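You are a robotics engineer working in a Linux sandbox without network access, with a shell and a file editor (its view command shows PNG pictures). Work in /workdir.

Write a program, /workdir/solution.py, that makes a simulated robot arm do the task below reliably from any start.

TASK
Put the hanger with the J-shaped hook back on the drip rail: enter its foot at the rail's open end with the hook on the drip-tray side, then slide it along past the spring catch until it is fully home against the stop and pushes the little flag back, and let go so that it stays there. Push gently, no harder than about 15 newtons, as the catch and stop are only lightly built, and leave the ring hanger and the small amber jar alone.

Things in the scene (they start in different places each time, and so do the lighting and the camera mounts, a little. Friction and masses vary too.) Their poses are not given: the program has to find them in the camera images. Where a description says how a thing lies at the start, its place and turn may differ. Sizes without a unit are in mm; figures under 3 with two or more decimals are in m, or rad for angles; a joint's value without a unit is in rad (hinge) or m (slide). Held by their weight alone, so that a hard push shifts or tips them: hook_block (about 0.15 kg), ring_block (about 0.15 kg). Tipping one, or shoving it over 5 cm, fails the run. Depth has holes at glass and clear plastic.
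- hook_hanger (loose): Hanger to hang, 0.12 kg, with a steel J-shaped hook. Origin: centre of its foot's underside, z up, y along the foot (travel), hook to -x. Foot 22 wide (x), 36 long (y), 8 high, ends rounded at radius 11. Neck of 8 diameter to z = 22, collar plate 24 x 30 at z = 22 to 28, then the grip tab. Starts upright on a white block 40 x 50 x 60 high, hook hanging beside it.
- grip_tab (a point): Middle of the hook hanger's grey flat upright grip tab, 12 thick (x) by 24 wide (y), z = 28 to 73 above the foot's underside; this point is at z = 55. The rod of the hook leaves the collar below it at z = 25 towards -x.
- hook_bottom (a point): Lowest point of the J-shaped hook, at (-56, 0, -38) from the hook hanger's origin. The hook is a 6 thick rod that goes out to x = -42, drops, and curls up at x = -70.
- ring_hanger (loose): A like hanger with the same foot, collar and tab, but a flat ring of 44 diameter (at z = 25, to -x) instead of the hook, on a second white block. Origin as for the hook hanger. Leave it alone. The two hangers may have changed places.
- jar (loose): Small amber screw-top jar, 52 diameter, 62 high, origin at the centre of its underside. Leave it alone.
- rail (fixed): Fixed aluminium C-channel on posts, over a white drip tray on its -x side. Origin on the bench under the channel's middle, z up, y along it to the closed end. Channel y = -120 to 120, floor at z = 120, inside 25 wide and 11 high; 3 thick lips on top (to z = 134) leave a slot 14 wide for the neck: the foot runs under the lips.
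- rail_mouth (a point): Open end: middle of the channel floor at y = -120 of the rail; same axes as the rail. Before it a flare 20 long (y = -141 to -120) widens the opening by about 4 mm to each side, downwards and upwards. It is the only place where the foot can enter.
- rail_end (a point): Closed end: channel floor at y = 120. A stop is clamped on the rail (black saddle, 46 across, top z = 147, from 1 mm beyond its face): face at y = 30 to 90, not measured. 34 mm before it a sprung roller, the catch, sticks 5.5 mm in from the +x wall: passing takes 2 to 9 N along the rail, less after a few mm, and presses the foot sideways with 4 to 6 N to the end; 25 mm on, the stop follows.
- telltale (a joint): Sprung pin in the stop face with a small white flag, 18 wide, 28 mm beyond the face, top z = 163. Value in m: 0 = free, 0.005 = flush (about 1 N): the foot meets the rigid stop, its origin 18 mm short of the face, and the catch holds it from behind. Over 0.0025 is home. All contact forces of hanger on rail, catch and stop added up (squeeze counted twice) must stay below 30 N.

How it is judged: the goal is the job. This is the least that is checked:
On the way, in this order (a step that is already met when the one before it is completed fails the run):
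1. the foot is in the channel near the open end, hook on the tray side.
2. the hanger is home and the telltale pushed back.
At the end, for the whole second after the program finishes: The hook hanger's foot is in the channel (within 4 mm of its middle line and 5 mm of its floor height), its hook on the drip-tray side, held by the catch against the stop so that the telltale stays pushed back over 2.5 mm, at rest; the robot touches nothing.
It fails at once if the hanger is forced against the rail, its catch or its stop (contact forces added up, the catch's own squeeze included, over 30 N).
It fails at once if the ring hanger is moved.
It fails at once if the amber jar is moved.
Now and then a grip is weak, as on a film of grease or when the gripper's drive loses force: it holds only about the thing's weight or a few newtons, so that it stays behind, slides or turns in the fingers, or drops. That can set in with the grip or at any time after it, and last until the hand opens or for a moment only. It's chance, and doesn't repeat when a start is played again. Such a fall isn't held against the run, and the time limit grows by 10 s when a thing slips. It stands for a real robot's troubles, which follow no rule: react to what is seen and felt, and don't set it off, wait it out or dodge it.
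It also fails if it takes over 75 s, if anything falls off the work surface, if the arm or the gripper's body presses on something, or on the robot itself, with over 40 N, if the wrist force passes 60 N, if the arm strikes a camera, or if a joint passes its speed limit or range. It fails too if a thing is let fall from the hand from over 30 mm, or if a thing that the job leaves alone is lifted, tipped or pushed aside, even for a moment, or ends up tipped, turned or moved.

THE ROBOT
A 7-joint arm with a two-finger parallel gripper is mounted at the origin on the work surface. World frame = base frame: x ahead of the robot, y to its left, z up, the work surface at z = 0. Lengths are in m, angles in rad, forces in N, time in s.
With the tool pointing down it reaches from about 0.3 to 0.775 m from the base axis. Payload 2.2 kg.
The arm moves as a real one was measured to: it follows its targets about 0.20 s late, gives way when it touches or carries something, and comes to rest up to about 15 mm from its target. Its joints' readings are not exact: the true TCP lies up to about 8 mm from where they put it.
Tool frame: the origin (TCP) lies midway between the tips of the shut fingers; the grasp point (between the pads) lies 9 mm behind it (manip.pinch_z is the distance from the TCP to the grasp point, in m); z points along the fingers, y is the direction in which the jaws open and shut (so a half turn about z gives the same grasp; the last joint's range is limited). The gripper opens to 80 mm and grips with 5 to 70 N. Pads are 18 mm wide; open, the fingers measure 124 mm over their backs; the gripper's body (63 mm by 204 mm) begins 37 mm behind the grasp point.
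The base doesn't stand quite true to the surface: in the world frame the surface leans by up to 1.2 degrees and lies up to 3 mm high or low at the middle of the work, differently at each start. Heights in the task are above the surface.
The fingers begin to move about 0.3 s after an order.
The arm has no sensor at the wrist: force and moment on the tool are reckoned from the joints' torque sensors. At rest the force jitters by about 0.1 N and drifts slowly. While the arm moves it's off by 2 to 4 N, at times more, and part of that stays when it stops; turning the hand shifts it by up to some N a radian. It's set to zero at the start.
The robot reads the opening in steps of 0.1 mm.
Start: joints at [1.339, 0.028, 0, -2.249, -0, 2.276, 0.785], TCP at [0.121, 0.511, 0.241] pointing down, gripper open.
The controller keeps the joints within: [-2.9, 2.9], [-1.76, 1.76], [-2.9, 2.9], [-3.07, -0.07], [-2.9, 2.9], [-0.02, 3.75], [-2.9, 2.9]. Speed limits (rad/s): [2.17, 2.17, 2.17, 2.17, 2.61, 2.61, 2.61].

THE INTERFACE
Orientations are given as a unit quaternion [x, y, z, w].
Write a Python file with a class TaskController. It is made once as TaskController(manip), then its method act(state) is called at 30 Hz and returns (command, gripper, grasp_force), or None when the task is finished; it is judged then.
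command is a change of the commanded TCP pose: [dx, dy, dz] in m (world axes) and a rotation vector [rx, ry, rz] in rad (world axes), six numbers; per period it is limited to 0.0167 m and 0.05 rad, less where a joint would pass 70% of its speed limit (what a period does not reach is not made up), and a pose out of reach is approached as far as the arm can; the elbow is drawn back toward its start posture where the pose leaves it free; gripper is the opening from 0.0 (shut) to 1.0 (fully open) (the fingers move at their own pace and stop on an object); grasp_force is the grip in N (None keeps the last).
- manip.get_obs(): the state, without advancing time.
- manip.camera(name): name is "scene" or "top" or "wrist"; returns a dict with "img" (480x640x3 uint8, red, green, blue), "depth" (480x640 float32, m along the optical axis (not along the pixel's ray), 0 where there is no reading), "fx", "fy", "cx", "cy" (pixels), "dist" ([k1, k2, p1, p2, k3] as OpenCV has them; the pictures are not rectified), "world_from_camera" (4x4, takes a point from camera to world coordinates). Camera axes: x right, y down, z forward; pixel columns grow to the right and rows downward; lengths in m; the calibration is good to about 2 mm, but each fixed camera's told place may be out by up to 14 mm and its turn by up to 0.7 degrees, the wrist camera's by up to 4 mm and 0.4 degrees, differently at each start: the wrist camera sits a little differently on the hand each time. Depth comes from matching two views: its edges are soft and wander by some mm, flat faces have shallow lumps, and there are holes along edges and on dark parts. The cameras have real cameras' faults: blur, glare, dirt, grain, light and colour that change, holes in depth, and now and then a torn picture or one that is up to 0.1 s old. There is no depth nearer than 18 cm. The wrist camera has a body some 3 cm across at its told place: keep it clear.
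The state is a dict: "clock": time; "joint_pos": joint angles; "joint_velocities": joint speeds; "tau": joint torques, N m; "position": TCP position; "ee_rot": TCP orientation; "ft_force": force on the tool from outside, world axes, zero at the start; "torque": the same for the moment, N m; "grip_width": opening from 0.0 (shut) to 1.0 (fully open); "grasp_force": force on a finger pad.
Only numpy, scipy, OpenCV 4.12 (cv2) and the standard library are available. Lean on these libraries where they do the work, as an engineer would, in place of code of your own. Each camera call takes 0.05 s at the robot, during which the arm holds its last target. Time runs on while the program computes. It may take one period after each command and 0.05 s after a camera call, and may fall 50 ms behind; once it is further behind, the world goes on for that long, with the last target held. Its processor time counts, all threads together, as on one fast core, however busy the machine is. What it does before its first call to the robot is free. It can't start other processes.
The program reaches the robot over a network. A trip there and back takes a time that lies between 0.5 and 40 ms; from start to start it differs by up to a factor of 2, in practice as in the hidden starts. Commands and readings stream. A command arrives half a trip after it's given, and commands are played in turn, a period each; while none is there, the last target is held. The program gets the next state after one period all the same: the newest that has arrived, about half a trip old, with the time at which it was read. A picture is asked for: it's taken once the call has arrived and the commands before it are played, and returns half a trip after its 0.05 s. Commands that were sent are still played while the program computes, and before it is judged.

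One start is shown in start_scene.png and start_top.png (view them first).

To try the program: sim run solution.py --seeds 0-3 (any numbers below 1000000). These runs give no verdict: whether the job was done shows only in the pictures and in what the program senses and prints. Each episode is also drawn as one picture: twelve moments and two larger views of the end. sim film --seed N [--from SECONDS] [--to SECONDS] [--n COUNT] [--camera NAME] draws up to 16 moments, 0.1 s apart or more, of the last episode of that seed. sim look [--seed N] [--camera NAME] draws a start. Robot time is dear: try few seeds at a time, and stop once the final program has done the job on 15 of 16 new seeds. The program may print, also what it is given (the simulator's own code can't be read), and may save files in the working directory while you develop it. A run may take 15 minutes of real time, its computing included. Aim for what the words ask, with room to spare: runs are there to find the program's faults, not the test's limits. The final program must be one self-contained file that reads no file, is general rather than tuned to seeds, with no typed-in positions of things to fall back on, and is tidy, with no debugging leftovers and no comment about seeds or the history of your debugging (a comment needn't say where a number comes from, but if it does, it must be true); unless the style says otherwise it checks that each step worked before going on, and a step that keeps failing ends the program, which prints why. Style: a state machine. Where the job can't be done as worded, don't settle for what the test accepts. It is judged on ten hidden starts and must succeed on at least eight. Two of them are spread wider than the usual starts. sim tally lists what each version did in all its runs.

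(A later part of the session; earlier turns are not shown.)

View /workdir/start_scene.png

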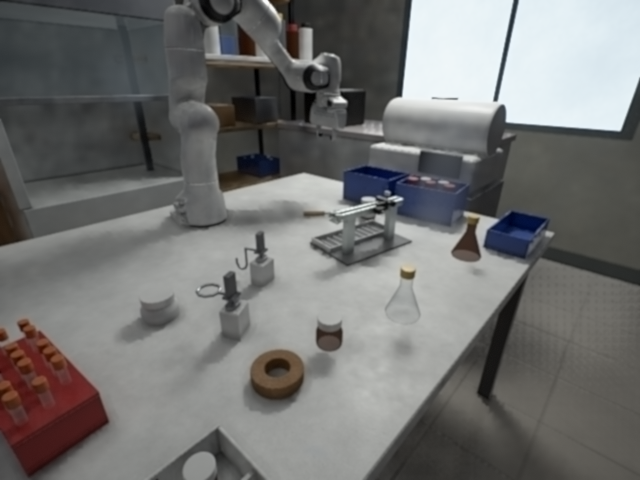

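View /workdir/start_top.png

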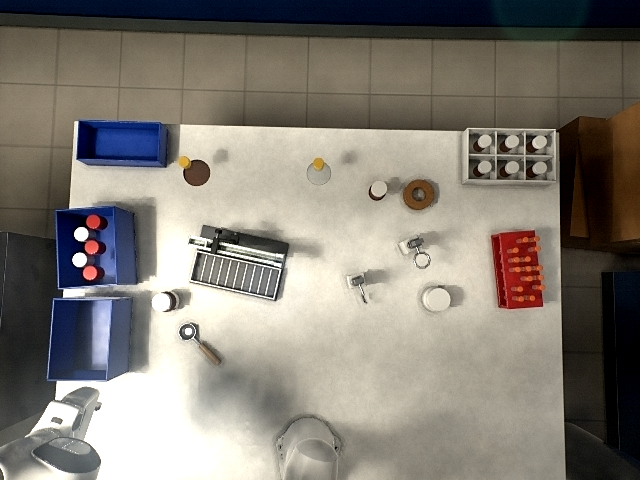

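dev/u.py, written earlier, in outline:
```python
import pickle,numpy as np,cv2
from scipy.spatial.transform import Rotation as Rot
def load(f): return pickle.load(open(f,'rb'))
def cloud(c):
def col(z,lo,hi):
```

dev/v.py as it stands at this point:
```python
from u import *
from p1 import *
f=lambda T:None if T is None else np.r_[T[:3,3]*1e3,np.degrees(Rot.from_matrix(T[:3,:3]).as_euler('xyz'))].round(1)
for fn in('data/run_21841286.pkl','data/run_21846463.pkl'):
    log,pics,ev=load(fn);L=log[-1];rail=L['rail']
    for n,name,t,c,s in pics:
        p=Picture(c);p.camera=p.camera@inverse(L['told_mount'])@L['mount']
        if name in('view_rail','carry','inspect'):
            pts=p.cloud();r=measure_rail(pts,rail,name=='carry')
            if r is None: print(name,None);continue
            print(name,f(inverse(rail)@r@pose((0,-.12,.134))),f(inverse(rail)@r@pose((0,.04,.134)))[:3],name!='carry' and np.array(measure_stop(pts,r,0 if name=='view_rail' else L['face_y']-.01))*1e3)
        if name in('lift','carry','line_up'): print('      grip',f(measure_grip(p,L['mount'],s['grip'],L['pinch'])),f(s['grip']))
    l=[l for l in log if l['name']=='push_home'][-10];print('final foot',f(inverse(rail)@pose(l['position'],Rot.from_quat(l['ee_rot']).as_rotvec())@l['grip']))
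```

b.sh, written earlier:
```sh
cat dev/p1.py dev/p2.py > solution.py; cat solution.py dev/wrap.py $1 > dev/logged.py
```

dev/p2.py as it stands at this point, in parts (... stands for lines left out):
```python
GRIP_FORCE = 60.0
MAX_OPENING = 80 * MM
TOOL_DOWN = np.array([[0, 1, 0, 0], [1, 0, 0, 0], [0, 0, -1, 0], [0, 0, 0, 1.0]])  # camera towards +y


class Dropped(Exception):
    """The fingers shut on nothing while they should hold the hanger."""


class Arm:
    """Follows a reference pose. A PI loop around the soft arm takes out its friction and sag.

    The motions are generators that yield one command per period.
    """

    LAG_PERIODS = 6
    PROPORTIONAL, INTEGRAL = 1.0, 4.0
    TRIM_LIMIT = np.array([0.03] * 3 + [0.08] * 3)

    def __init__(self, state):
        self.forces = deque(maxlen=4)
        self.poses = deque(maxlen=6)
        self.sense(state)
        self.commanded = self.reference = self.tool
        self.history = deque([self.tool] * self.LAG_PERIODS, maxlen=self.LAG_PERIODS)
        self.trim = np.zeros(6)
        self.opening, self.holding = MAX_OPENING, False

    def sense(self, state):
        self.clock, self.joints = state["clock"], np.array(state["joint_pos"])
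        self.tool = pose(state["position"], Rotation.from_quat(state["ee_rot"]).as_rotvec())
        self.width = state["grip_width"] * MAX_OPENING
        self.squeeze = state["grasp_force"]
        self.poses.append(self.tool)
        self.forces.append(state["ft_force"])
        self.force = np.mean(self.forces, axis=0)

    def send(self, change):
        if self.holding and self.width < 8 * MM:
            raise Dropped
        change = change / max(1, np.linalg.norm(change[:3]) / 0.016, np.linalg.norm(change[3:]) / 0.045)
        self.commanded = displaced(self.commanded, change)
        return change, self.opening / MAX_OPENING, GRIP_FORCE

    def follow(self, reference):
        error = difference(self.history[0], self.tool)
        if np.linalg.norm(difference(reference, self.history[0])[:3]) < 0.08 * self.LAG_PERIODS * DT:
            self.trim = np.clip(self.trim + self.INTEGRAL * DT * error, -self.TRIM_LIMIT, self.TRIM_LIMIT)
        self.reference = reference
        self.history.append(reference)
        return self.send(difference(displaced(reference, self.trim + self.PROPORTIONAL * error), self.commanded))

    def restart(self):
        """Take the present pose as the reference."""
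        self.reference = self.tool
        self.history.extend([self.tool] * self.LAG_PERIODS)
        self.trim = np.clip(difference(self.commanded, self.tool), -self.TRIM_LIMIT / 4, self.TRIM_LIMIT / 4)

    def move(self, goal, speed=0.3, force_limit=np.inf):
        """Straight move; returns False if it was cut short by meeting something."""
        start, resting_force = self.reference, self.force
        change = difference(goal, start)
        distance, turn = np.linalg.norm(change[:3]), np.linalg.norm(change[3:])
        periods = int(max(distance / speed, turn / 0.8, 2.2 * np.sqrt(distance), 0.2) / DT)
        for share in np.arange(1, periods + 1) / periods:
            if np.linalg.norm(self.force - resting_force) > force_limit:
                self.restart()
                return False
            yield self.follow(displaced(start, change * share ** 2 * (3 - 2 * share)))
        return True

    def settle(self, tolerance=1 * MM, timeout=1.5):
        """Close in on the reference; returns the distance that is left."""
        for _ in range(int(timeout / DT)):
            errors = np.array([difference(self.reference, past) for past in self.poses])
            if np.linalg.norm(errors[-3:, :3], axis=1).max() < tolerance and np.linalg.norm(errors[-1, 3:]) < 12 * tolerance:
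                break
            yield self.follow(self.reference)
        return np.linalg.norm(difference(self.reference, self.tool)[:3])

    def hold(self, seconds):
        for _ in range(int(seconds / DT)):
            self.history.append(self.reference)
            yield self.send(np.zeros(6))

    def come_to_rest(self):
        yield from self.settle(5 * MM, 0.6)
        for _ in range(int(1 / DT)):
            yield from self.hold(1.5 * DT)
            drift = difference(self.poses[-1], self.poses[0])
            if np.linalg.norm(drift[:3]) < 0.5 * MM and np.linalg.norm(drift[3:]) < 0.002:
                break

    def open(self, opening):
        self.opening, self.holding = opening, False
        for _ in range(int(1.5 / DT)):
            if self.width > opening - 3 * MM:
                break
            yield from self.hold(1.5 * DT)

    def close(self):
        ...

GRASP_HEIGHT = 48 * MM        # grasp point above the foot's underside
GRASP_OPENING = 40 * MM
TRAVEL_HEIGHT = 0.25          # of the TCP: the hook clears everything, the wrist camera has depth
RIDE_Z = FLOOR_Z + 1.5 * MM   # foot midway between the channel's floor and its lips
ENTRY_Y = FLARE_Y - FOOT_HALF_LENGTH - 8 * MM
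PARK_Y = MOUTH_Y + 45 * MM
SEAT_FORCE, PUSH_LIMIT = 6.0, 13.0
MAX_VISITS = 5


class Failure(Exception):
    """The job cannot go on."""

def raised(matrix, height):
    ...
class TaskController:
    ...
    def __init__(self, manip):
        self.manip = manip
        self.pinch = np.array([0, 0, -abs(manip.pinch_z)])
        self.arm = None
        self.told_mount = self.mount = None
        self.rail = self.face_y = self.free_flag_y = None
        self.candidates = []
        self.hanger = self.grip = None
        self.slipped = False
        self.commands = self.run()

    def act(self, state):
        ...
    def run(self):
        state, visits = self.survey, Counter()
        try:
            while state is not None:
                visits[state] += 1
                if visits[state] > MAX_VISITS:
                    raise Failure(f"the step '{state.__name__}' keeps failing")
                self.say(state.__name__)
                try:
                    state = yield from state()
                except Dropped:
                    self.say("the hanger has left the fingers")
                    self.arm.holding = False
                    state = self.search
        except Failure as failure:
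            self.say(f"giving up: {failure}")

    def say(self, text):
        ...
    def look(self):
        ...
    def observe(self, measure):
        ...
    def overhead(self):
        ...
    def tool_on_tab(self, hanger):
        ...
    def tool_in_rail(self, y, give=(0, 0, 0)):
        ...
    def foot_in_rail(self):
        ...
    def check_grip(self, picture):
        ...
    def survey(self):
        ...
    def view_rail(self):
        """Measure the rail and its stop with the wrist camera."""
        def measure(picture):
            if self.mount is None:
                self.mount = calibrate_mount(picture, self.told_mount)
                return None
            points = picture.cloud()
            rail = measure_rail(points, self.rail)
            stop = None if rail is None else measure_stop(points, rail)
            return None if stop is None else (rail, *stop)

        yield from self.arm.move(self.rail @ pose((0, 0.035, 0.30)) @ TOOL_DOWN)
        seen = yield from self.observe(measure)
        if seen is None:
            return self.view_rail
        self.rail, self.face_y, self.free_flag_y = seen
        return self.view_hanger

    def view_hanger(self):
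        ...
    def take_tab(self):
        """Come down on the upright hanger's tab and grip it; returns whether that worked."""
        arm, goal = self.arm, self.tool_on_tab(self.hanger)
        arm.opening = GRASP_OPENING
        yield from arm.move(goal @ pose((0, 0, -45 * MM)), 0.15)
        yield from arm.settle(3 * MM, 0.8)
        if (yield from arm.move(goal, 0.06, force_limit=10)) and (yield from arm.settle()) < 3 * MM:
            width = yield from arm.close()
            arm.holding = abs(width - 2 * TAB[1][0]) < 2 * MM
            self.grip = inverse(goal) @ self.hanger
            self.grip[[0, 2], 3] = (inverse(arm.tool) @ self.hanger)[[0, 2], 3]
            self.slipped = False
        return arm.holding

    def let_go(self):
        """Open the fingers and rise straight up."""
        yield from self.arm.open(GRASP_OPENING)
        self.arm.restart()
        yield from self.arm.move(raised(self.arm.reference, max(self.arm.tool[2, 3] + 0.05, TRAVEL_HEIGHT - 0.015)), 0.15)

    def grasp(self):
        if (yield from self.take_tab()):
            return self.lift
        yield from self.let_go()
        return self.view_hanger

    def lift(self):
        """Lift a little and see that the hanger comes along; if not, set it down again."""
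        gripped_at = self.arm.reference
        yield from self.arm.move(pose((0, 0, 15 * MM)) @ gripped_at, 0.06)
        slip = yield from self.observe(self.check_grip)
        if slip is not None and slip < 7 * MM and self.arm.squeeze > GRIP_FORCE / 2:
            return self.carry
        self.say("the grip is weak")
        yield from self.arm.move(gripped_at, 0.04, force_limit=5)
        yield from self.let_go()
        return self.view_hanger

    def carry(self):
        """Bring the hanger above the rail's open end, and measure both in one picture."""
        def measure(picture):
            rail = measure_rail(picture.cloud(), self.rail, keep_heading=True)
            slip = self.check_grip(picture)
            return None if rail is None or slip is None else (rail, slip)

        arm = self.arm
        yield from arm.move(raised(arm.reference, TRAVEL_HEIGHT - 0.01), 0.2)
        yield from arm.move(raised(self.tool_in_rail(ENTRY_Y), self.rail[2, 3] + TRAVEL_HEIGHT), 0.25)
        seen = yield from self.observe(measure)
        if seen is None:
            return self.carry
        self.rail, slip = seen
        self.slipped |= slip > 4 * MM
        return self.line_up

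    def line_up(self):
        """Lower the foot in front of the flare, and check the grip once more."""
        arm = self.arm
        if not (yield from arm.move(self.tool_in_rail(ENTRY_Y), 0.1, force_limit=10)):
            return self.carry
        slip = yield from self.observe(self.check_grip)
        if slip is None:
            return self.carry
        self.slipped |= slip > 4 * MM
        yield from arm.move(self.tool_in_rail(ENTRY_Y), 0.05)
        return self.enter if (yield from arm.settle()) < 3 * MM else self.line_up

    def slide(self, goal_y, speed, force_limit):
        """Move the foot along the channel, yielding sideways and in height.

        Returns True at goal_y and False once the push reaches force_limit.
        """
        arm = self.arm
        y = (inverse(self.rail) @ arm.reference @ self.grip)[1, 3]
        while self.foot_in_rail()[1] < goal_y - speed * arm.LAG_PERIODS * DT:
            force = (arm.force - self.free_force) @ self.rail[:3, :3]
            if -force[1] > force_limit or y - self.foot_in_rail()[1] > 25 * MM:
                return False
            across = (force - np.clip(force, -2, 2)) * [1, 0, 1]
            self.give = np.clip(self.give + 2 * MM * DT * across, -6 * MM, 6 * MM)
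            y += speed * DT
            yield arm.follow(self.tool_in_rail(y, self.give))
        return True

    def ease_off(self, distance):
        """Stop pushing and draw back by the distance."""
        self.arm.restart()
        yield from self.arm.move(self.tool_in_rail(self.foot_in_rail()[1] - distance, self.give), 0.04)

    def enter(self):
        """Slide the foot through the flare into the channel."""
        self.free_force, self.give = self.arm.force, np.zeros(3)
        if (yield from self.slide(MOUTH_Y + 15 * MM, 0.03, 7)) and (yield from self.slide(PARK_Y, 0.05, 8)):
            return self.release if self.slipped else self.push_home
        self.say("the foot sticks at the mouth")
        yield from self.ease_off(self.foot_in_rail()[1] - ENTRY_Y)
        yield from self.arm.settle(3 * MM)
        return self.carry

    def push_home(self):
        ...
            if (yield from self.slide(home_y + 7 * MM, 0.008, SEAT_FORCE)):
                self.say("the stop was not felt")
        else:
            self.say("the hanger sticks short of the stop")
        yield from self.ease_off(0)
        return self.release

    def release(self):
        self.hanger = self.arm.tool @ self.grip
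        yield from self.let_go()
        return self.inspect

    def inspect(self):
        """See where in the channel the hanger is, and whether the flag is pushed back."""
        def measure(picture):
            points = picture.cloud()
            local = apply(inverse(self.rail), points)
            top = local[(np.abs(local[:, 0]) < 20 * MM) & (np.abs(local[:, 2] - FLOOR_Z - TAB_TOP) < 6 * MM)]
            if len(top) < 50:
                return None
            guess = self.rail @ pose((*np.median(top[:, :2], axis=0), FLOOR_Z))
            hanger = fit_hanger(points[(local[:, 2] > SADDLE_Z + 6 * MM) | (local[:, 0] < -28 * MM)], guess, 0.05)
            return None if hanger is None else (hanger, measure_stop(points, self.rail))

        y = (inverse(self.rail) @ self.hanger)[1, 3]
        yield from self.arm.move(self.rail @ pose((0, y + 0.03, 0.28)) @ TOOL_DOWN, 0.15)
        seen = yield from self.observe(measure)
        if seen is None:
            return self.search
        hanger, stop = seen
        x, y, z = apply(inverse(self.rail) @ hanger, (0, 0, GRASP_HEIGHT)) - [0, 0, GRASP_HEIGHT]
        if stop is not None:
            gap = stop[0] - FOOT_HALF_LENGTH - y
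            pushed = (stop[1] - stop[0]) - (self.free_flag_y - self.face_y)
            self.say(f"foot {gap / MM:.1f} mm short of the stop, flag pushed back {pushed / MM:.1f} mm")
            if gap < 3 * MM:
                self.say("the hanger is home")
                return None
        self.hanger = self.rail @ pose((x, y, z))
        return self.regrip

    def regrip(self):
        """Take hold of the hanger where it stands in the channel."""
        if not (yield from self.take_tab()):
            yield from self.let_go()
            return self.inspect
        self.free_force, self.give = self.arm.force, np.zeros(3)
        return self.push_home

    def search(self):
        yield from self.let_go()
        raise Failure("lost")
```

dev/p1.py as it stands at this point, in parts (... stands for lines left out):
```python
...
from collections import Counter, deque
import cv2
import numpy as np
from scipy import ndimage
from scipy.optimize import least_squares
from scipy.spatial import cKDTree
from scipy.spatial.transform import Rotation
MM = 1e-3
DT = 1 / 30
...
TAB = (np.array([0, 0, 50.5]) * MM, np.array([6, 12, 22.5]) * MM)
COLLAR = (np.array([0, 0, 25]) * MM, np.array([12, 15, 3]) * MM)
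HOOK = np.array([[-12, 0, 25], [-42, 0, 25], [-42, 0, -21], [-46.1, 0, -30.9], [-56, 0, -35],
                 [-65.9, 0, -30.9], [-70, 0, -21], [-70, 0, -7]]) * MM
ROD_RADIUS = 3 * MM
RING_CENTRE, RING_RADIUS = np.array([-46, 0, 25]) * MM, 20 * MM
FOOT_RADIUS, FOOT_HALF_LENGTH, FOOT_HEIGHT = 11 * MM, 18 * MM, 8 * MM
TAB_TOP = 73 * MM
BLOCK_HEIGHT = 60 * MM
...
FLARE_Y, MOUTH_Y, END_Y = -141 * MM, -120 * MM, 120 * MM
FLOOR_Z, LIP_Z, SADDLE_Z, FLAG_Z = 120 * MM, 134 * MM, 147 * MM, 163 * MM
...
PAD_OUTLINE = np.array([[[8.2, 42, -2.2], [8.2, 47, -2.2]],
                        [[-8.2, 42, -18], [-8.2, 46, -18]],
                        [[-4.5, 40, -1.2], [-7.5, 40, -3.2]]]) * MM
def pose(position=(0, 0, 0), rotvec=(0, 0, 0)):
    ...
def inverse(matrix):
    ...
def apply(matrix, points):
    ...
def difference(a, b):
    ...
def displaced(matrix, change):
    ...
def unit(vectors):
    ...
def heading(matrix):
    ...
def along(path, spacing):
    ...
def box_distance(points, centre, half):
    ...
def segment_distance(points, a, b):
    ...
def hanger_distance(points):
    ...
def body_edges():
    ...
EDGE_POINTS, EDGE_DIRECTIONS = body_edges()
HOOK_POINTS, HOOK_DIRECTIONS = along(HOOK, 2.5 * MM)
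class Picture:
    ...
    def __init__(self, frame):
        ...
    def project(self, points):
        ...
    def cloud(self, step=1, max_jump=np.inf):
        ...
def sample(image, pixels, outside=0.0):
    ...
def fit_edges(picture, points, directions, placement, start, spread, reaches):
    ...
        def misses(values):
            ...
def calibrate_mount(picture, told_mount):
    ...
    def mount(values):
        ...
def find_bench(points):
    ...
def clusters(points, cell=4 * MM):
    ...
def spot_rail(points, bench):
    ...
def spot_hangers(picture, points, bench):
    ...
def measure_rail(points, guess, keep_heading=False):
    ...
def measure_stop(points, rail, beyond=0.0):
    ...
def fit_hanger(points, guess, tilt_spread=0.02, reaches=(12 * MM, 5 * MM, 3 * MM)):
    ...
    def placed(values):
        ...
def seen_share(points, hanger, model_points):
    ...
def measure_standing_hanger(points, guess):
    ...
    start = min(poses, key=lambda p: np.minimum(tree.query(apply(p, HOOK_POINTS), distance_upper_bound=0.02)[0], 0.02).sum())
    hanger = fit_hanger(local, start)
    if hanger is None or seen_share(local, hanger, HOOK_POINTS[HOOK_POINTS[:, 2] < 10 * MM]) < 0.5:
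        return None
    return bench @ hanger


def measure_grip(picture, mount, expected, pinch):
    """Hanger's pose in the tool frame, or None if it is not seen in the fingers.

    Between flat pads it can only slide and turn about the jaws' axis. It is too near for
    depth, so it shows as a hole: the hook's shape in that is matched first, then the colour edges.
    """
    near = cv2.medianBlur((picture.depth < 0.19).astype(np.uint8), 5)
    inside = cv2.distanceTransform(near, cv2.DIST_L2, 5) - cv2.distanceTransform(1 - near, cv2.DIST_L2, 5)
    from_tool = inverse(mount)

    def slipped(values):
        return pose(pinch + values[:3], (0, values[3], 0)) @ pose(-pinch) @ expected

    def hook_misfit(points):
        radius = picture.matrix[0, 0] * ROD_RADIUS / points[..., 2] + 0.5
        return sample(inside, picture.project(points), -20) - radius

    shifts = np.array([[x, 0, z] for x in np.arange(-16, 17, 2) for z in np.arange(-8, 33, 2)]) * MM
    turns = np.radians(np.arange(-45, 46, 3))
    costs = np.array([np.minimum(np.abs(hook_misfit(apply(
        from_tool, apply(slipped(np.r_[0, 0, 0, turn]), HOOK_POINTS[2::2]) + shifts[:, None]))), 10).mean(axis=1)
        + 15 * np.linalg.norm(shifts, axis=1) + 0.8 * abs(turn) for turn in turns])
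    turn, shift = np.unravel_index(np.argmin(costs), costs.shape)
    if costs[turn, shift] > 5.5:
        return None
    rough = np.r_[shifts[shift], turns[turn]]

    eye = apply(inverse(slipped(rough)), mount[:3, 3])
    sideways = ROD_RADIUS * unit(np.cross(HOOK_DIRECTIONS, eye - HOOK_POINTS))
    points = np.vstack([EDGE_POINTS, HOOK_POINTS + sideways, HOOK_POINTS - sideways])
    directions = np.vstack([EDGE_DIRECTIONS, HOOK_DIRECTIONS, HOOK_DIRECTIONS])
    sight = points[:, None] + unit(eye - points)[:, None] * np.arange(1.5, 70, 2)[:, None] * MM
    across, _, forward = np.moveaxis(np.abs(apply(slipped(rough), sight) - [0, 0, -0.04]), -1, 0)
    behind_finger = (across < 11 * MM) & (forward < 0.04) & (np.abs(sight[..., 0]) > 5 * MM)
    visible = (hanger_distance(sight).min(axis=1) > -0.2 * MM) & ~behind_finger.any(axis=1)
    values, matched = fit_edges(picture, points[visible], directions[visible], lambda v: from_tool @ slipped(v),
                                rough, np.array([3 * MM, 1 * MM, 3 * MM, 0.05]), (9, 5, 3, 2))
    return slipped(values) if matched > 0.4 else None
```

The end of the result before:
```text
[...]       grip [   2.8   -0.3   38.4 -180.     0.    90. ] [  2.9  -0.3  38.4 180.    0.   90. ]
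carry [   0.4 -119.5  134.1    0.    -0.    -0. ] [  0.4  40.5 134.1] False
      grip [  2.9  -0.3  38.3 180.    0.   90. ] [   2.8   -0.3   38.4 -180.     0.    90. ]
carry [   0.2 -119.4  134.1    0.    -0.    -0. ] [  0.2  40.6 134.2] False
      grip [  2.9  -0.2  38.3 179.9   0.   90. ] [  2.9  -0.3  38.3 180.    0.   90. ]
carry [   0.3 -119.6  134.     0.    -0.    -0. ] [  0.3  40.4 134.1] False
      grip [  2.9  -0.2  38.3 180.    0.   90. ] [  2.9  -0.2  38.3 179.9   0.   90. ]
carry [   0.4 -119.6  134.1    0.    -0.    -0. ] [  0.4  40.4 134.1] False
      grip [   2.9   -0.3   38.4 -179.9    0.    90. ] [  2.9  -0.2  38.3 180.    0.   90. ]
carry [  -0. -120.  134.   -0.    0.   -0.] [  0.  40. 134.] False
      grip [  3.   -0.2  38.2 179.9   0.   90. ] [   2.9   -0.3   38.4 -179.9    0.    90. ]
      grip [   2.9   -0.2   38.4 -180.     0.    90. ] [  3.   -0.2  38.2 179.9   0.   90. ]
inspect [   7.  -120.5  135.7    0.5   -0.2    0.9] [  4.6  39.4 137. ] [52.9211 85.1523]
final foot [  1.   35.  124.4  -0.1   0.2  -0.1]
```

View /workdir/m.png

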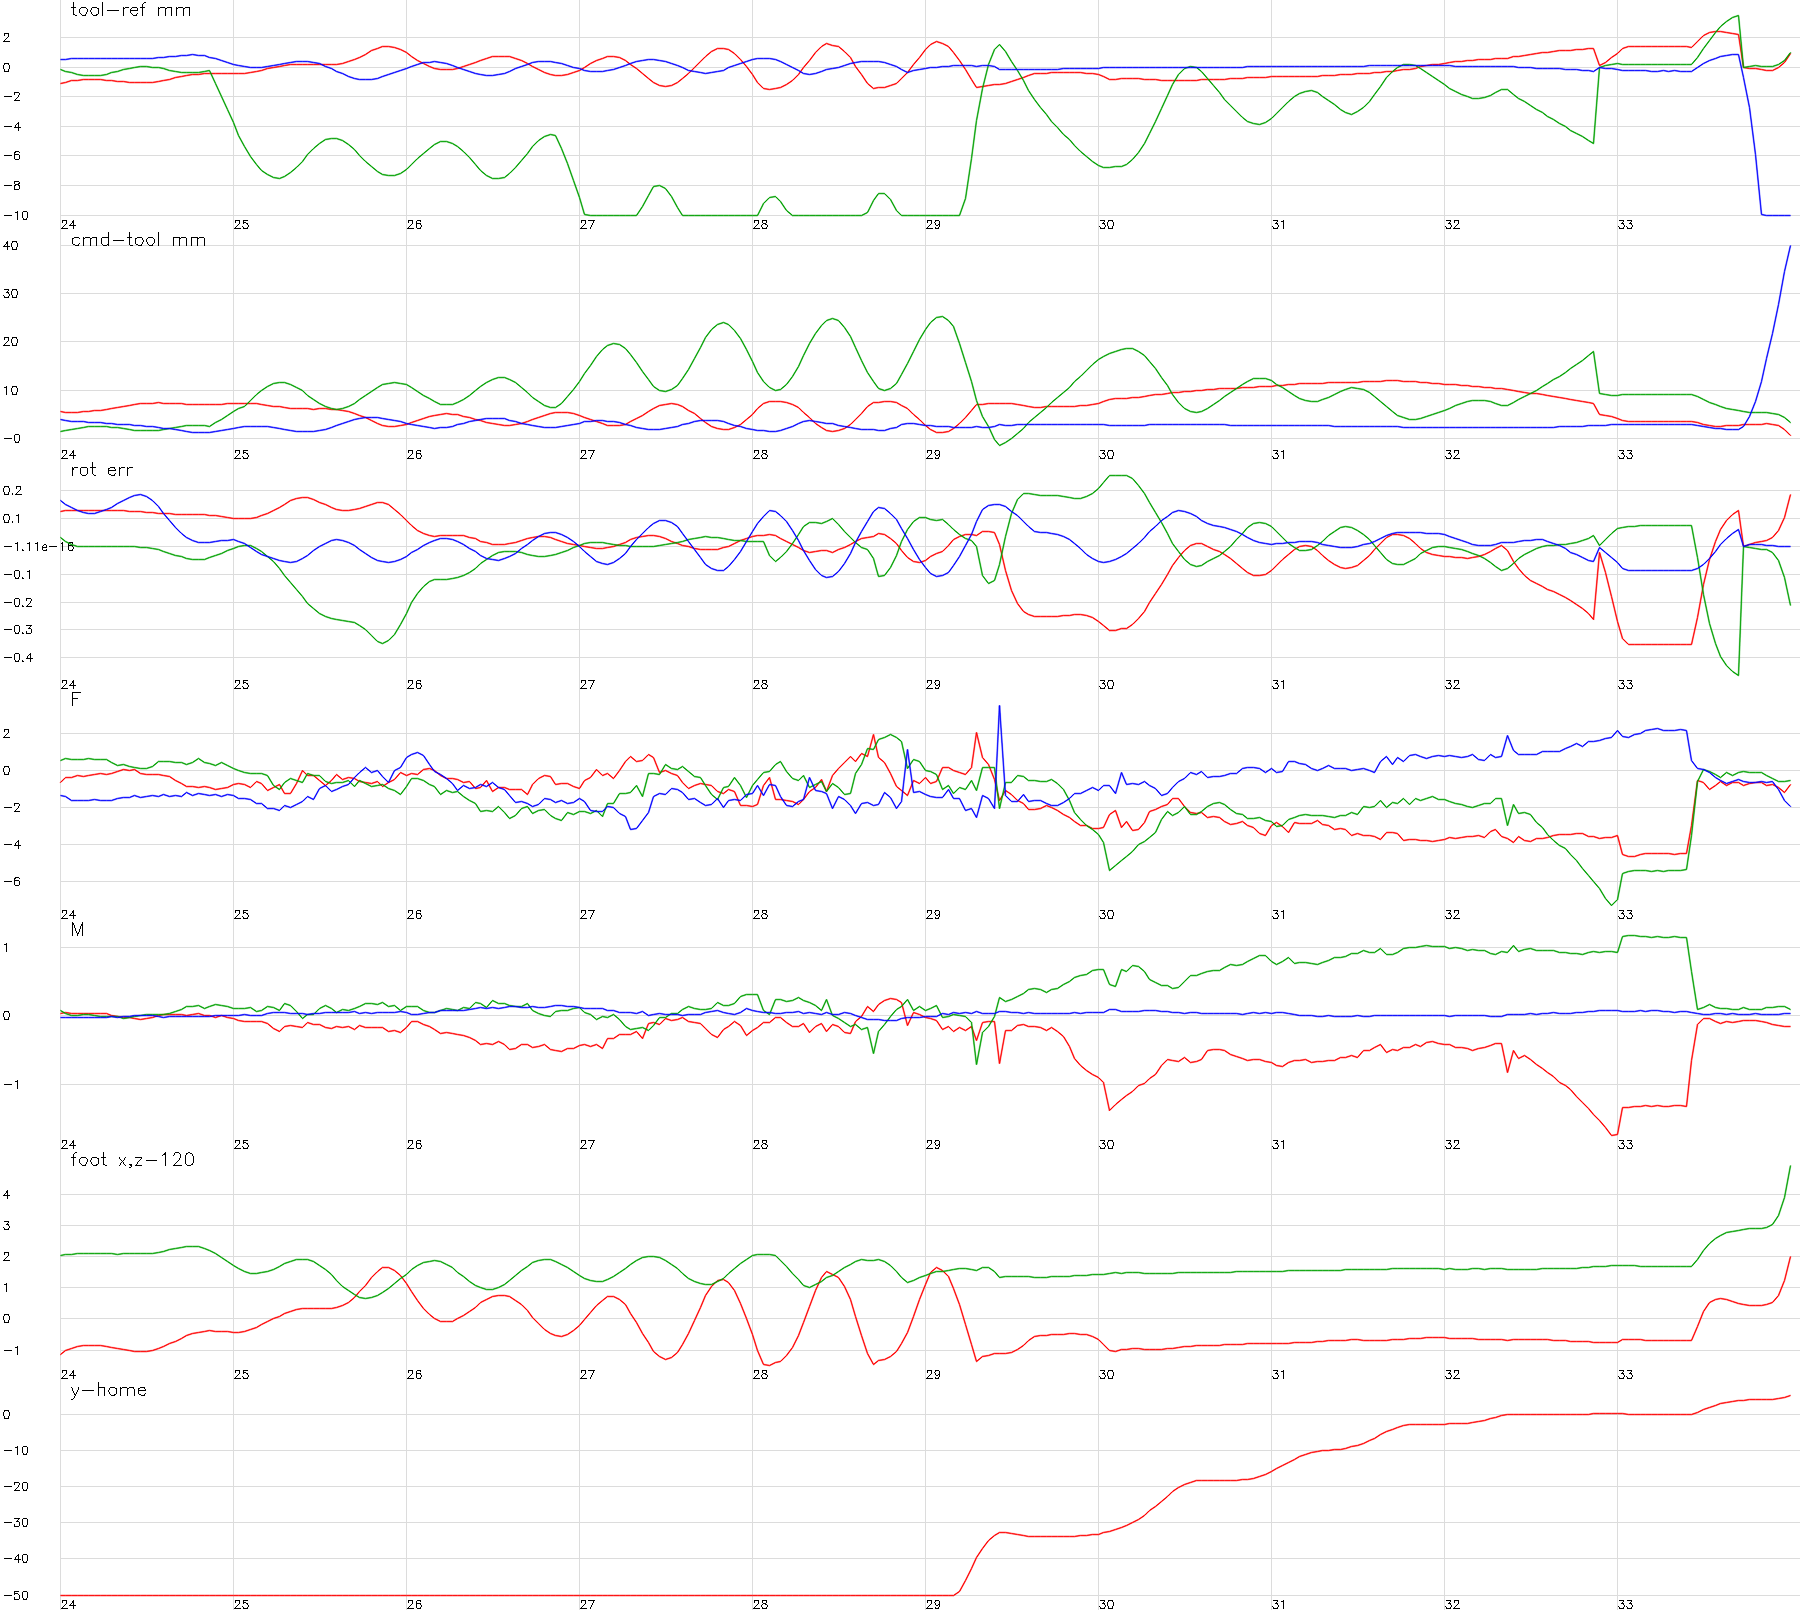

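```bash
cd /workdir; cat > dev/v.py <<'E'
from u import *
from p1 import *
f=lambda T:None if T is None else np.r_[T[:3,3]*1e3,np.degrees(Rot.from_matrix(T[:3,:3]).as_euler('xyz'))].round(1)
rows=[]
RP=np.array([[x,y,.134] for x in(-.0155,-.007,.007,.0155) for y in np.arange(-.12,.12,.005)]+[[x,-.141,.138] for x in np.arange(-.016,.017,.002)])
for fn in('data/run_21841286.pkl','data/run_21846463.pkl'):
    log,pics,ev=load(fn);L=log[-1];rail=L['rail'];im=[];seen=set()
    for n,name,t,c,s in pics:
        p=Picture(c);p.camera=p.camera@inverse(L['told_mount'])@L['mount']
        if name in seen: continue
        seen.add(name)
        if name in('view_rail','carry'):
            pts=p.cloud();r=measure_rail(pts,rail);X=apply(r,RP);print(name,f(r@pose((0,-.12,.134))),'tool',f(p.camera@inverse(L['mount'])))
            l=min(log,key=lambda l:abs(l['clock']-t));print('   ',l['position'],l['joint_pos'])
        elif name=='view_hanger':
            h=measure_standing_hanger(p.cloud(max_jump=.006),[l for l in log if l['name']=='grasp'][0]['hanger']);X=apply(h,np.vstack([EDGE_POINTS,HOOK_POINTS]))
        elif name=='line_up': X=apply(rail,RP[RP[:,1]<0])
        else: continue
        a=p.image[:,220:420,::-1].astype(float);a=cv2.resize(np.uint8(np.clip(a*170/a.mean(),0,255)),None,fx=2.5,fy=2.5,interpolation=2)[:1150]
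        for u in p.project(apply(inverse(p.camera),X)): cv2.circle(a,tuple(np.int32((u-[220,0]+.5)*2.5)),1,(0,0,255),-1)
        im.append(a)
    rows.append(np.hstack(im))
cv2.imwrite('m.png',np.vstack(rows))
E
python3 dev/v.py
```

View /workdir/m.png

```text
view_rail [566.5  84.  141.3   0.8  -0.7 -15.9] tool [ 617.8  245.6  308.3 -178.6   -1.8   72.2]
    [0.6178 0.2456 0.3083] [ 0.5444  0.3735 -0.2091 -1.597   0.125   1.9609 -0.1738]
carry [563.3  85.5 141.6   0.5  -0.7 -15.6] tool [550.8  30.6 258.  179.5  -0.3  72.7]
    [0.5508 0.0305 0.258 ] [-0.048   0.0734  0.1044 -2.1453 -0.0078  2.2287 -0.4225]
view_rail [520.8  50.  139.8  -0.2  -0.1  16.4] tool [ 465.2  221.   298.  -178.9   -0.6  105.3]
    [0.4651 0.221  0.298 ] [ 0.805  -0.0692 -0.3607 -2.198  -0.0115  2.1163 -0.6018]
carry [515.8  46.6 138.3  -0.6   0.1  16.7] tool [532.6  10.6 256.  179.6   0.4 106.7]
    [0.5326 0.0106 0.256 ] [-0.089   0.0241  0.1109 -2.2131 -0.0106  2.2452 -1.048 ]
```

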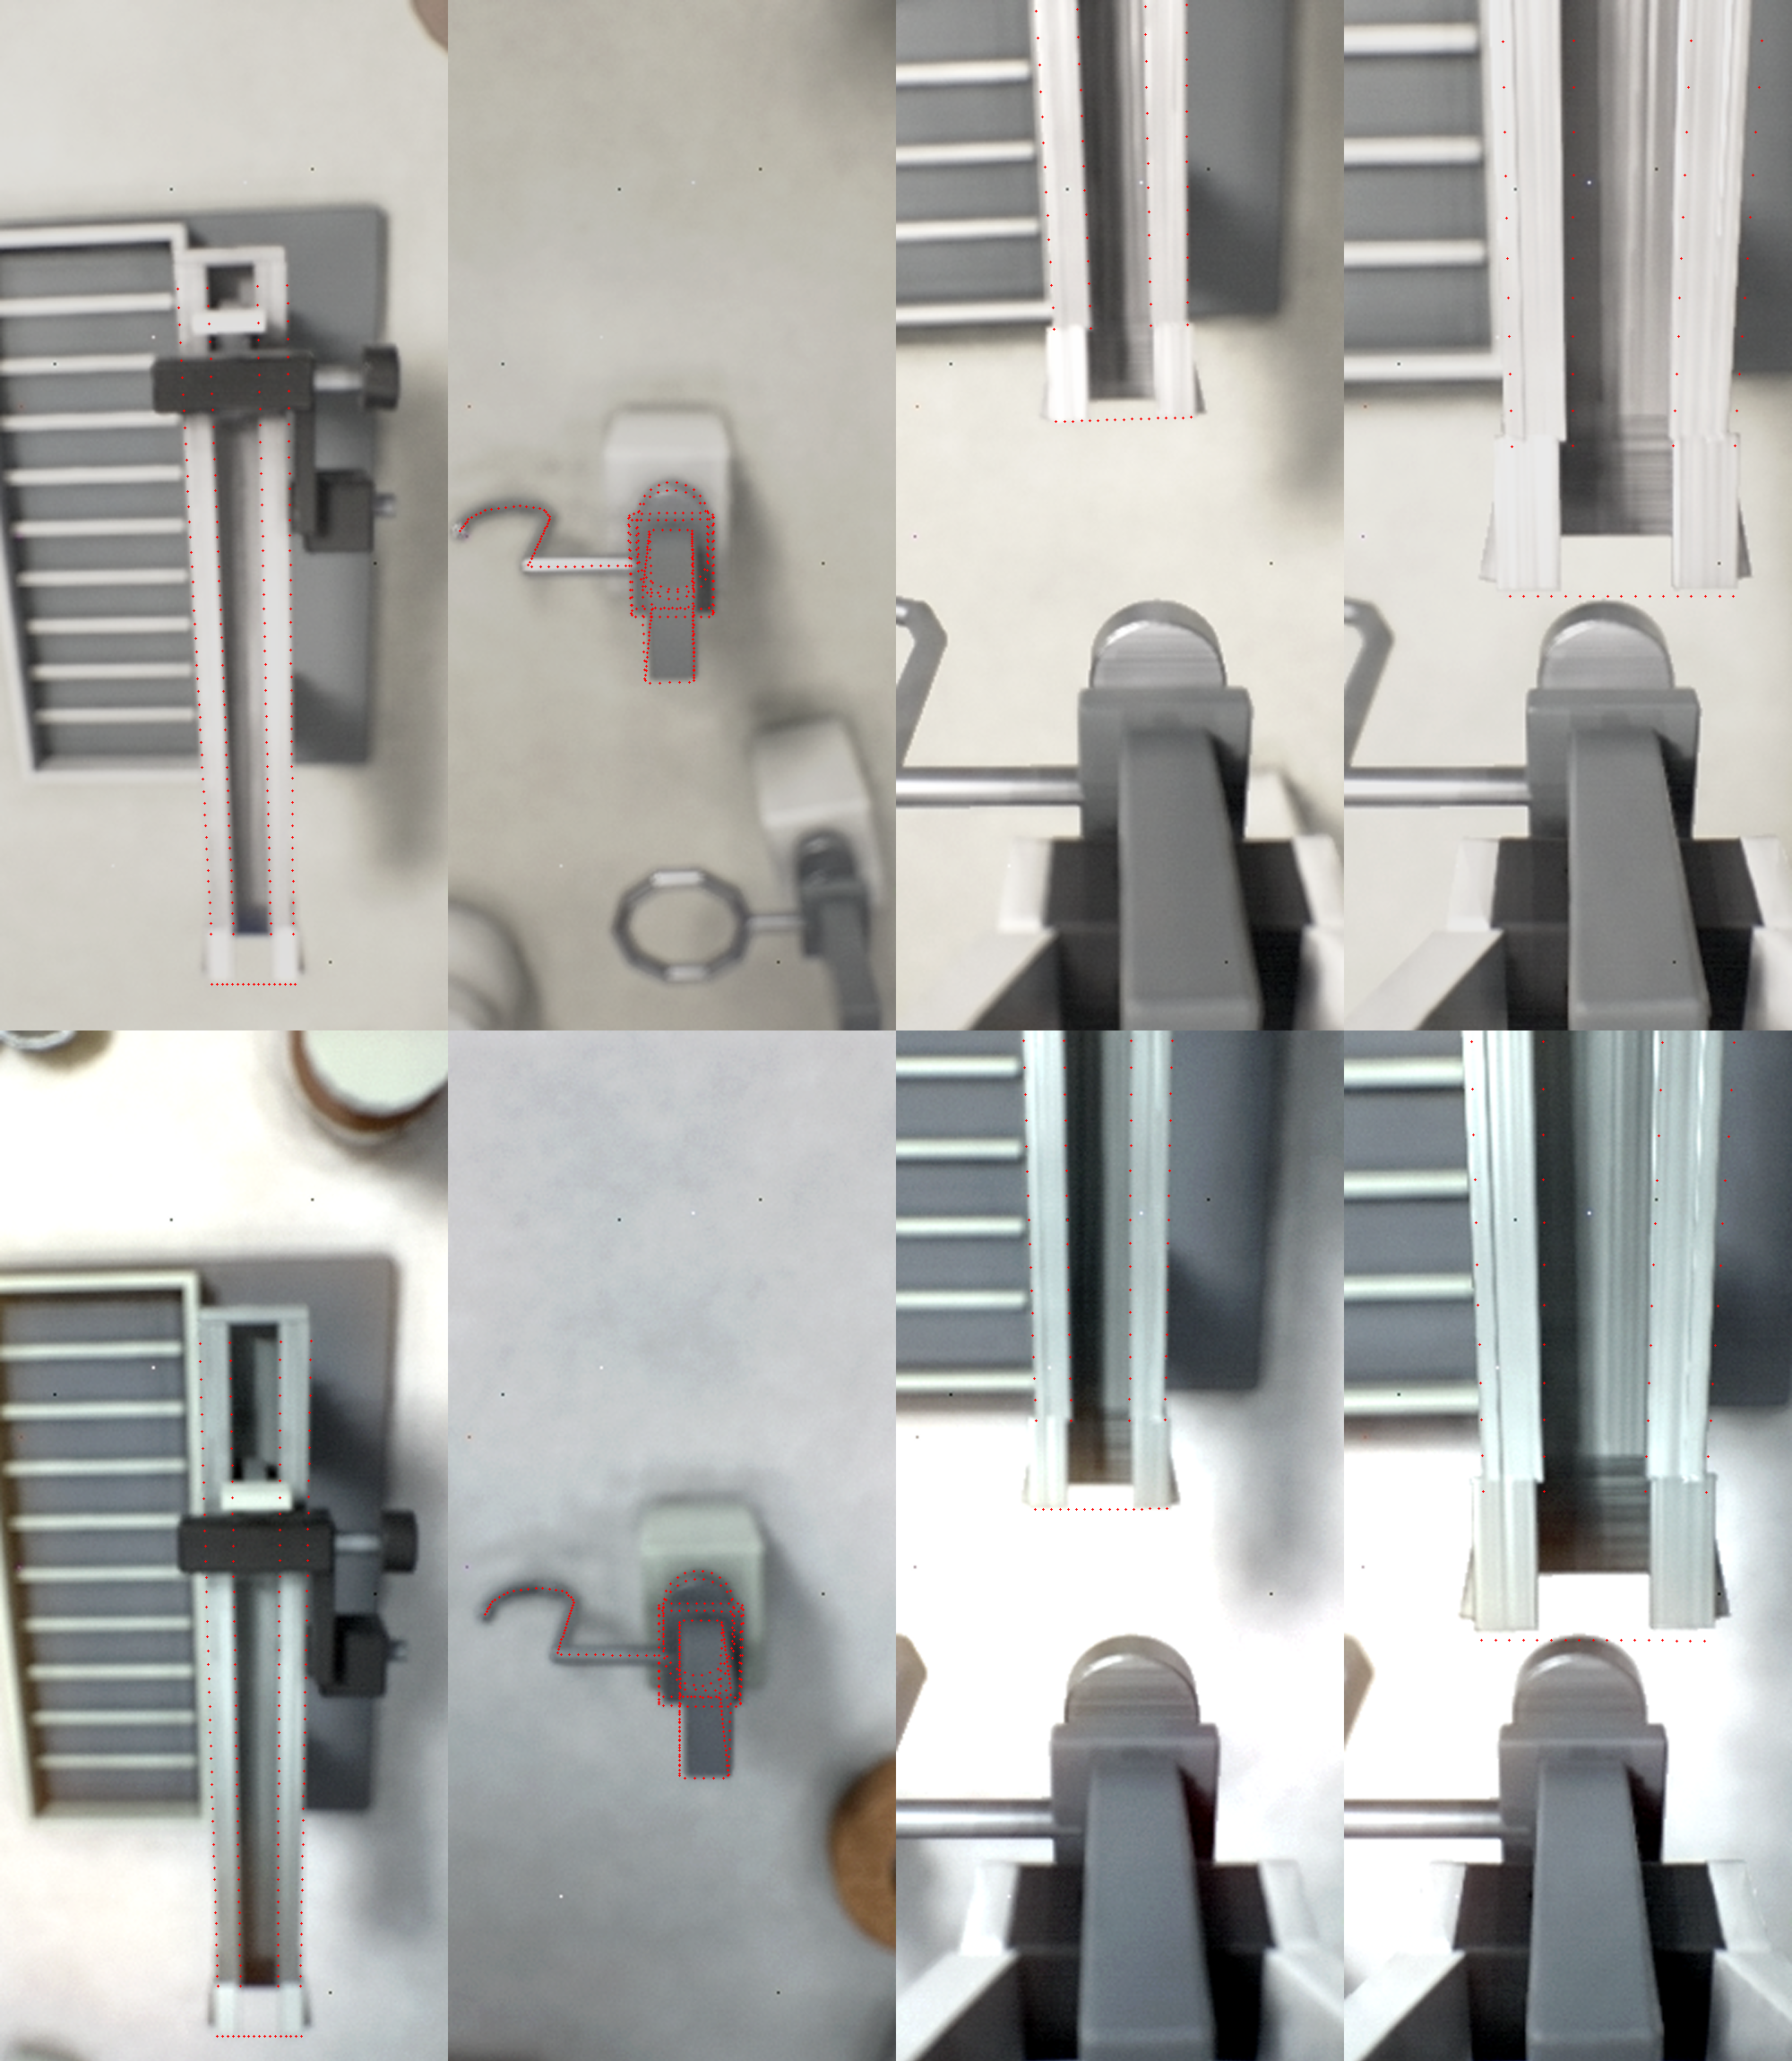

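```bash
cd /workdir; python3 - <<'E'
s=open('dev/p2.py').read()
def rep(a,b,new):
    global s
    i=s.index(a);j=s.index(b,i);s=s[:i]+new+s[j:]
rep('class Arm:','    def move(self','''class Arm:
    """Follows a reference pose; the motions are generators that yield one command per period.

    The arm is soft and has friction. A model of its response runs beside it, and what the
    arm falls short of the model is added to the command as a trim.
    """

    DELAY_PERIODS, STIFFNESS, DAMPING = 4, 85.0, 13.5
    TRIM_RATE = 0.6
    TRIM_LIMIT = np.array([0.035] * 3 + [0.08] * 3)
    LEVER = 0.23  # from the foot up to the point about which the moment is reported

    def __init__(self, state):
        self.forces = deque(maxlen=3)
        self.poses = deque(maxlen=6)
        self.sense(state)
        self.commanded = self.tool
        self.opening, self.holding = MAX_OPENING, False
        self.restart()

    def sense(self, state):
        self.clock, self.joints = state["clock"], np.array(state["joint_pos"])
        self.tool = pose(state["position"], Rotation.from_quat(state["ee_rot"]).as_rotvec())
        self.width = state["grip_width"] * MAX_OPENING
        self.squeeze = state["grasp_force"]
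        self.poses.append(self.tool)
        # The moment gives a second reading of the level force, with other errors.
        force, moment = state["ft_force"], state["torque"]
        self.forces.append(np.add(force, (-moment[1] / self.LEVER, moment[0] / self.LEVER, force[2])) / 2)
        self.force = np.mean(self.forces, axis=0)

    def restart(self):
        """Take the present pose as the reference, and stop pressing on anything."""
        self.reference = self.tool
        self.trim = np.clip(difference(self.commanded, self.tool), [0, 0, 0] + [-0.015] * 3, [0, 0, 3 * MM] + [0.015] * 3)
        self.target = self.model = displaced(self.tool, self.trim)
        self.model_speed = np.zeros(6)
        self.sent = deque([self.target] * self.DELAY_PERIODS, maxlen=self.DELAY_PERIODS)

    def send(self):
        if self.holding and self.width < 8 * MM:
            raise Dropped
        change = difference(self.target, self.commanded)
        change /= max(1, np.linalg.norm(change[:3]) / 0.016, np.linalg.norm(change[3:]) / 0.045)
        self.commanded = displaced(self.commanded, change)
        self.sent.append(self.commanded)
        self.model_speed += DT * (self.STIFFNESS * difference(self.sent[0], self.model) - self.DAMPING * self.model_speed)
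        self.model = displaced(self.model, DT * self.model_speed)
        return change, self.opening / MAX_OPENING, GRIP_FORCE

    def follow(self, reference):
        self.trim += self.TRIM_RATE * (difference(self.model, self.tool) - self.trim)
        self.trim = np.clip(self.trim, -self.TRIM_LIMIT, self.TRIM_LIMIT)
        self.reference, self.target = reference, displaced(reference, self.trim)
        return self.send()

    def speed(self):
        return np.linalg.norm(difference(self.poses[-1], self.poses[0])[:3]) / (DT * (self.poses.maxlen - 1))

''')
rep('    def hold(self','    def open(self','''    def hold(self, seconds=DT):
        for _ in range(round(seconds / DT)):
            yield self.send()

    def come_to_rest(self):
        yield from self.settle(5 * MM, 0.4)
        for _ in range(round(1 / DT)):
            yield from self.hold()
            if self.speed() < 3 * MM and np.linalg.norm(difference(self.poses[-1], self.poses[0])[3:]) < 0.002:
                break

''')
s=s.replace("hold(1.5 * DT)","hold()")
s=s.replace("SEAT_FORCE, PUSH_LIMIT = 6.0, 13.0","VIEW_Y, VIEW_Z = 0.035, 0.30  # from here the wrist camera sees the whole rail\nSEAT_FORCE, PUSH_LIMIT = 5.5, 12.0")
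s=s.replace("pose((0, 0.035, 0.30))","pose((0, VIEW_Y, VIEW_Z))")
s=s.replace("""        gripped_at = self.arm.reference
        yield from self.arm.move(pose((0, 0, 15 * MM)) @ gripped_at, 0.06)
""","""        arm = self.arm
        yield from arm.move(pose((0, 0, 15 * MM)) @ arm.reference, 0.05)
""").replace("""self.arm.squeeze > GRIP_FORCE / 2""","arm.squeeze > GRIP_FORCE / 2").replace("""        yield from self.arm.move(gripped_at, 0.04, force_limit=5)
""","""        hanging = (arm.tool @ self.grip)[2, 3] - self.hanger[2, 3]
        if hanging > 1.5 * MM:
            yield from arm.move(pose((0, 0, -hanging)) @ arm.tool, 0.015, force_limit=4)
            yield from arm.hold(0.2)
""")
rep('    def slide(self','    def release(self','''    def slide(self, goal_y, stages):
        """Move the foot along the channel, yielding sideways and in height.

        stages has rows of (y, speed, force allowed) between which both are interpolated.
        Returns True at goal_y, and False if the foot stands still against the force allowed.
        """
        arm = self.arm
        places, speeds, forces = np.transpose(stages)
        y = (inverse(self.rail) @ arm.reference @ self.grip)[1, 3]
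        while (foot_y := self.foot_in_rail()[1]) < goal_y:
            force = (arm.force - self.free_force) @ self.rail[:3, :3]
            excess = -force[1] - np.interp(foot_y, places, forces)
            if excess > (0 if arm.speed() < 3 * MM else 2) or y - foot_y > 30 * MM:
                return False
            across = (force - np.clip(force, -1.5, 1.5)) * [1, 0, 1]
            self.give = np.clip(self.give + 2 * MM * DT * across, -9 * MM, 9 * MM)
            y += np.interp(y, places, speeds) * DT
            yield arm.follow(self.tool_in_rail(y, self.give))
        return True

    def enter(self):
        """Slide the foot through the flare into the channel."""
        arm = self.arm
        self.free_force, self.give = arm.force, np.zeros(3)
        if (yield from self.slide(PARK_Y, [(MOUTH_Y, 0.028, 6), (PARK_Y, 0.05, 8)])):
            return self.release if self.slipped else self.push_home
        self.say("the foot sticks at the mouth")
        arm.restart()
        yield from arm.move(self.tool_in_rail(ENTRY_Y, self.give), 0.04)
        yield from arm.settle(3 * MM)
        return self.carry

    def push_home(self):
        """Slide up to the catch, press past it, and stop when the rigid stop is felt."""
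        home_y = self.face_y - FOOT_HALF_LENGTH
        seat_force = min(SEAT_FORCE + self.visits[self.push_home] - 1, 8)
        stages = [(home_y - 65 * MM, 0.05, 8), (home_y - 40 * MM, 0.014, PUSH_LIMIT),
                  (home_y - 14 * MM, 0.014, PUSH_LIMIT), (home_y - 5 * MM, 0.009, seat_force), (home_y, 0.006, seat_force)]
        if (yield from self.slide(home_y + 8 * MM, stages)):
            self.say("the stop was not felt")
        elif self.foot_in_rail()[1] < home_y - 8 * MM:
            self.say("the hanger sticks short of the stop")
        return self.release

''')
s=s.replace("""        self.hanger = self.arm.tool @ self.grip
        yield from self.let_go()""","""        self.hanger = self.arm.tool @ self.grip
        self.arm.restart()
        yield from self.let_go()""")
s=s.replace("state, visits = self.survey, Counter()","state = self.survey").replace("visits[state]","self.visits[state]").replace("        self.commands = self.run()","        self.visits = Counter()\n        self.commands = self.run()")
s=s.replace("""                    self.arm.holding = False
                    state = self.search""","""                    self.arm.restart()
                    state = self.release""")
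rep('    def inspect(self','    def regrip','''    def inspect(self):
        """See where in the channel the hanger is, and whether the flag is pushed back."""
        def measure(picture):
            points = picture.cloud()
            rail = measure_rail(points, self.rail, keep_heading=True)
            hanger = None if rail is None else measure_hanger_in_rail(points, rail)
            if hanger is None:
                return None
            place = apply(inverse(rail) @ hanger, (0, 0, GRASP_HEIGHT)) - [0, 0, GRASP_HEIGHT]
            if place[1] < self.face_y - FOOT_HALF_LENGTH - 8 * MM:
                return rail, place, False
            stop = measure_stop(points, rail, beyond=place[1] + 8 * MM)
            if stop is None:
                return None
            gap = stop[0] - FOOT_HALF_LENGTH - place[1]
            pushed = (stop[1] - stop[0]) - (self.free_flag_y - self.face_y)
            self.say(f"foot {gap / MM:.1f} mm short of the stop, flag pushed back {pushed / MM:.1f} mm")
            return rail, place, gap < 3.5 * MM and pushed > 2.5 * MM

        y = (inverse(self.rail) @ self.hanger)[1, 3]
        yield from self.arm.move(self.rail @ pose((0, min(y + 0.03, VIEW_Y), VIEW_Z)) @ TOOL_DOWN, 0.2)
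        seen = yield from self.observe(measure)
        if seen is None:
            return self.search
        self.rail, place, home = seen
        if home:
            self.say("the hanger is home")
            return None
        self.hanger = self.rail @ pose(place)
        return self.regrip

''')
rep('        self.free_force, self.give = self.arm.force, np.zeros(3)\n        return self.push_home','zzz','') if 0 else None
rep('    def regrip','    def search','''    def regrip(self):
        """Take hold of the hanger where it stands in the channel."""
        if not (yield from self.take_tab()):
            yield from self.let_go()
            return self.inspect
        self.arm.restart()
        self.give = (self.foot_in_rail() - [0, 0, RIDE_Z - 1 * MM]) * [1, 0, 1]
        return self.push_home

''')
s=s.replace("""            width = yield from arm.close()
""","""            self.free_force = arm.force
            width = yield from arm.close()
""")
i=s.index("    def search");s=s[:i]+'''    def search(self):
        yield from self.arm.move(raised(self.arm.reference, 0.30), 0.2)
        yield from self.observe(lambda p: None)
        yield from self.arm.move(pose((0,.05,-.12))@self.arm.reference, 0.2)
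        yield from self.observe(lambda p: 1)
        raise Failure("lost")
'''
s=s.replace("""        yield from self.let_go()
        return self.inspect

    def inspect""","""        yield from self.let_go()
        x, y, z = apply(inverse(self.rail), self.hanger[:3, 3])
        return self.inspect if abs(x) < 0.02 and y > FLARE_Y - 0.01 and z < LIP_Z else self.search

    def inspect""")
open('dev/p2.py','w').write(s)
s=open('dev/p1.py').read()
s=s.replace('def measure_grip(','''def measure_hanger_in_rail(points, rail):
    """Pose of the hook hanger where it stands in the channel, or None."""
    local = apply(inverse(rail), points)
    top = local[(np.abs(local[:, 0]) < 20 * MM) & (np.abs(local[:, 2] - FLOOR_Z - TAB_TOP) < 6 * MM)]
    if len(top) < 50:
        return None
    guess = rail @ pose((*np.median(top[:, :2], axis=0), FLOOR_Z))
    clear_of_rail = (local[:, 2] > SADDLE_Z + 6 * MM) | ((local[:, 0] < -28 * MM) & (local[:, 2] > 0.05))
    return fit_hanger(points[clear_of_rail], guess, tilt_spread=0.05)


def measure_grip(''')
open('dev/p1.py','w').write(s)
E
sh dev/b.sh; sim run dev/logged.py --seeds 2-5
```

```text
seed 2: ran (30.31 s, 0.52 s of it while the program computed)
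  peaks (forces smoothed over 0.04 s; joint_speed as a share of its limit): {'wrist_N': 5.93, 'joint_speed': 0.51}
  printed:
      0.0 s  survey
      0.1 s  view_rail
      3.9 s  view_hanger
      6.8 s  grasp
     11.0 s  lift
     12.0 s  carry
     14.9 s  line_up
     17.0 s  enter
     20.1 s  push_home
     26.3 s  release
     27.5 s  inspect
     28.8 s  foot 1.4 mm short of the stop, flag pushed back 3.5 mm
     29.0 s  the hanger is home
    /workdir/data/run_21877983.pkl
seed 3: ran (28.01 s, 0.64 s of it while the program computed)
  peaks (forces smoothed over 0.04 s; joint_speed as a share of its limit): {'wrist_N': 6.42, 'joint_speed': 0.47}
  printed:
      0.0 s  survey
      0.1 s  view_rail
      3.1 s  view_hanger
      6.2 s  grasp
      9.3 s  lift
     10.3 s  carry
     13.3 s  line_up
     15.2 s  enter
     18.4 s  push_home
     24.1 s  release
     25.3 s  inspect
     26.5 s  foot 0.5 mm short of the stop, flag pushed back 5.1 mm
     26.7 s  the hanger is home
    /workdir/data/run_21877569.pkl
seed 4: ran (30.58 s, 0.47 s of it while the program computed)
  peaks (forces smoothed over 0.04 s; joint_speed as a share of its limit): {'wrist_N': 7.86, 'joint_speed': 0.65}
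  printed:
      0.0 s  survey
      0.1 s  view_rail
      4.1 s  view_hanger
      6.5 s  grasp
     10.8 s  lift
     11.9 s  carry
     14.6 s  line_up
     17.3 s  enter
     20.4 s  push_home
     26.5 s  release
     27.7 s  inspect
     29.0 s  foot 1.8 mm short of the stop, flag pushed back 4.5 mm
     29.3 s  the hanger is home
    /workdir/data/run_21878485.pkl
seed 5: ran (31.97 s, 0.6 s of it while the program computed)
  peaks (forces smoothed over 0.04 s; joint_speed as a share of its limit): {'wrist_N': 7.31, 'joint_speed': 0.44}
  printed:
      0.0 s  survey
      0.1 s  view_rail
      3.9 s  view_hanger
      6.8 s  grasp
     11.1 s  lift
     12.3 s  carry
     15.9 s  line_up
     19.2 s  enter
     22.3 s  push_home
     27.9 s  release
     29.1 s  inspect
     30.4 s  foot 0.3 mm short of the stop, flag pushed back 5.1 mm
     30.6 s  the hanger is home
    /workdir/data/run_21878352.pkl
seed 2 drawn, picture: /workdir/pics/film_15_2.png
seed 3 drawn, picture: /workdir/pics/film_15_3.png
seed 4 drawn, picture: /workdir/pics/film_15_4.png
seed 5 drawn, picture: /workdir/pics/film_15_5.png
4 run
```

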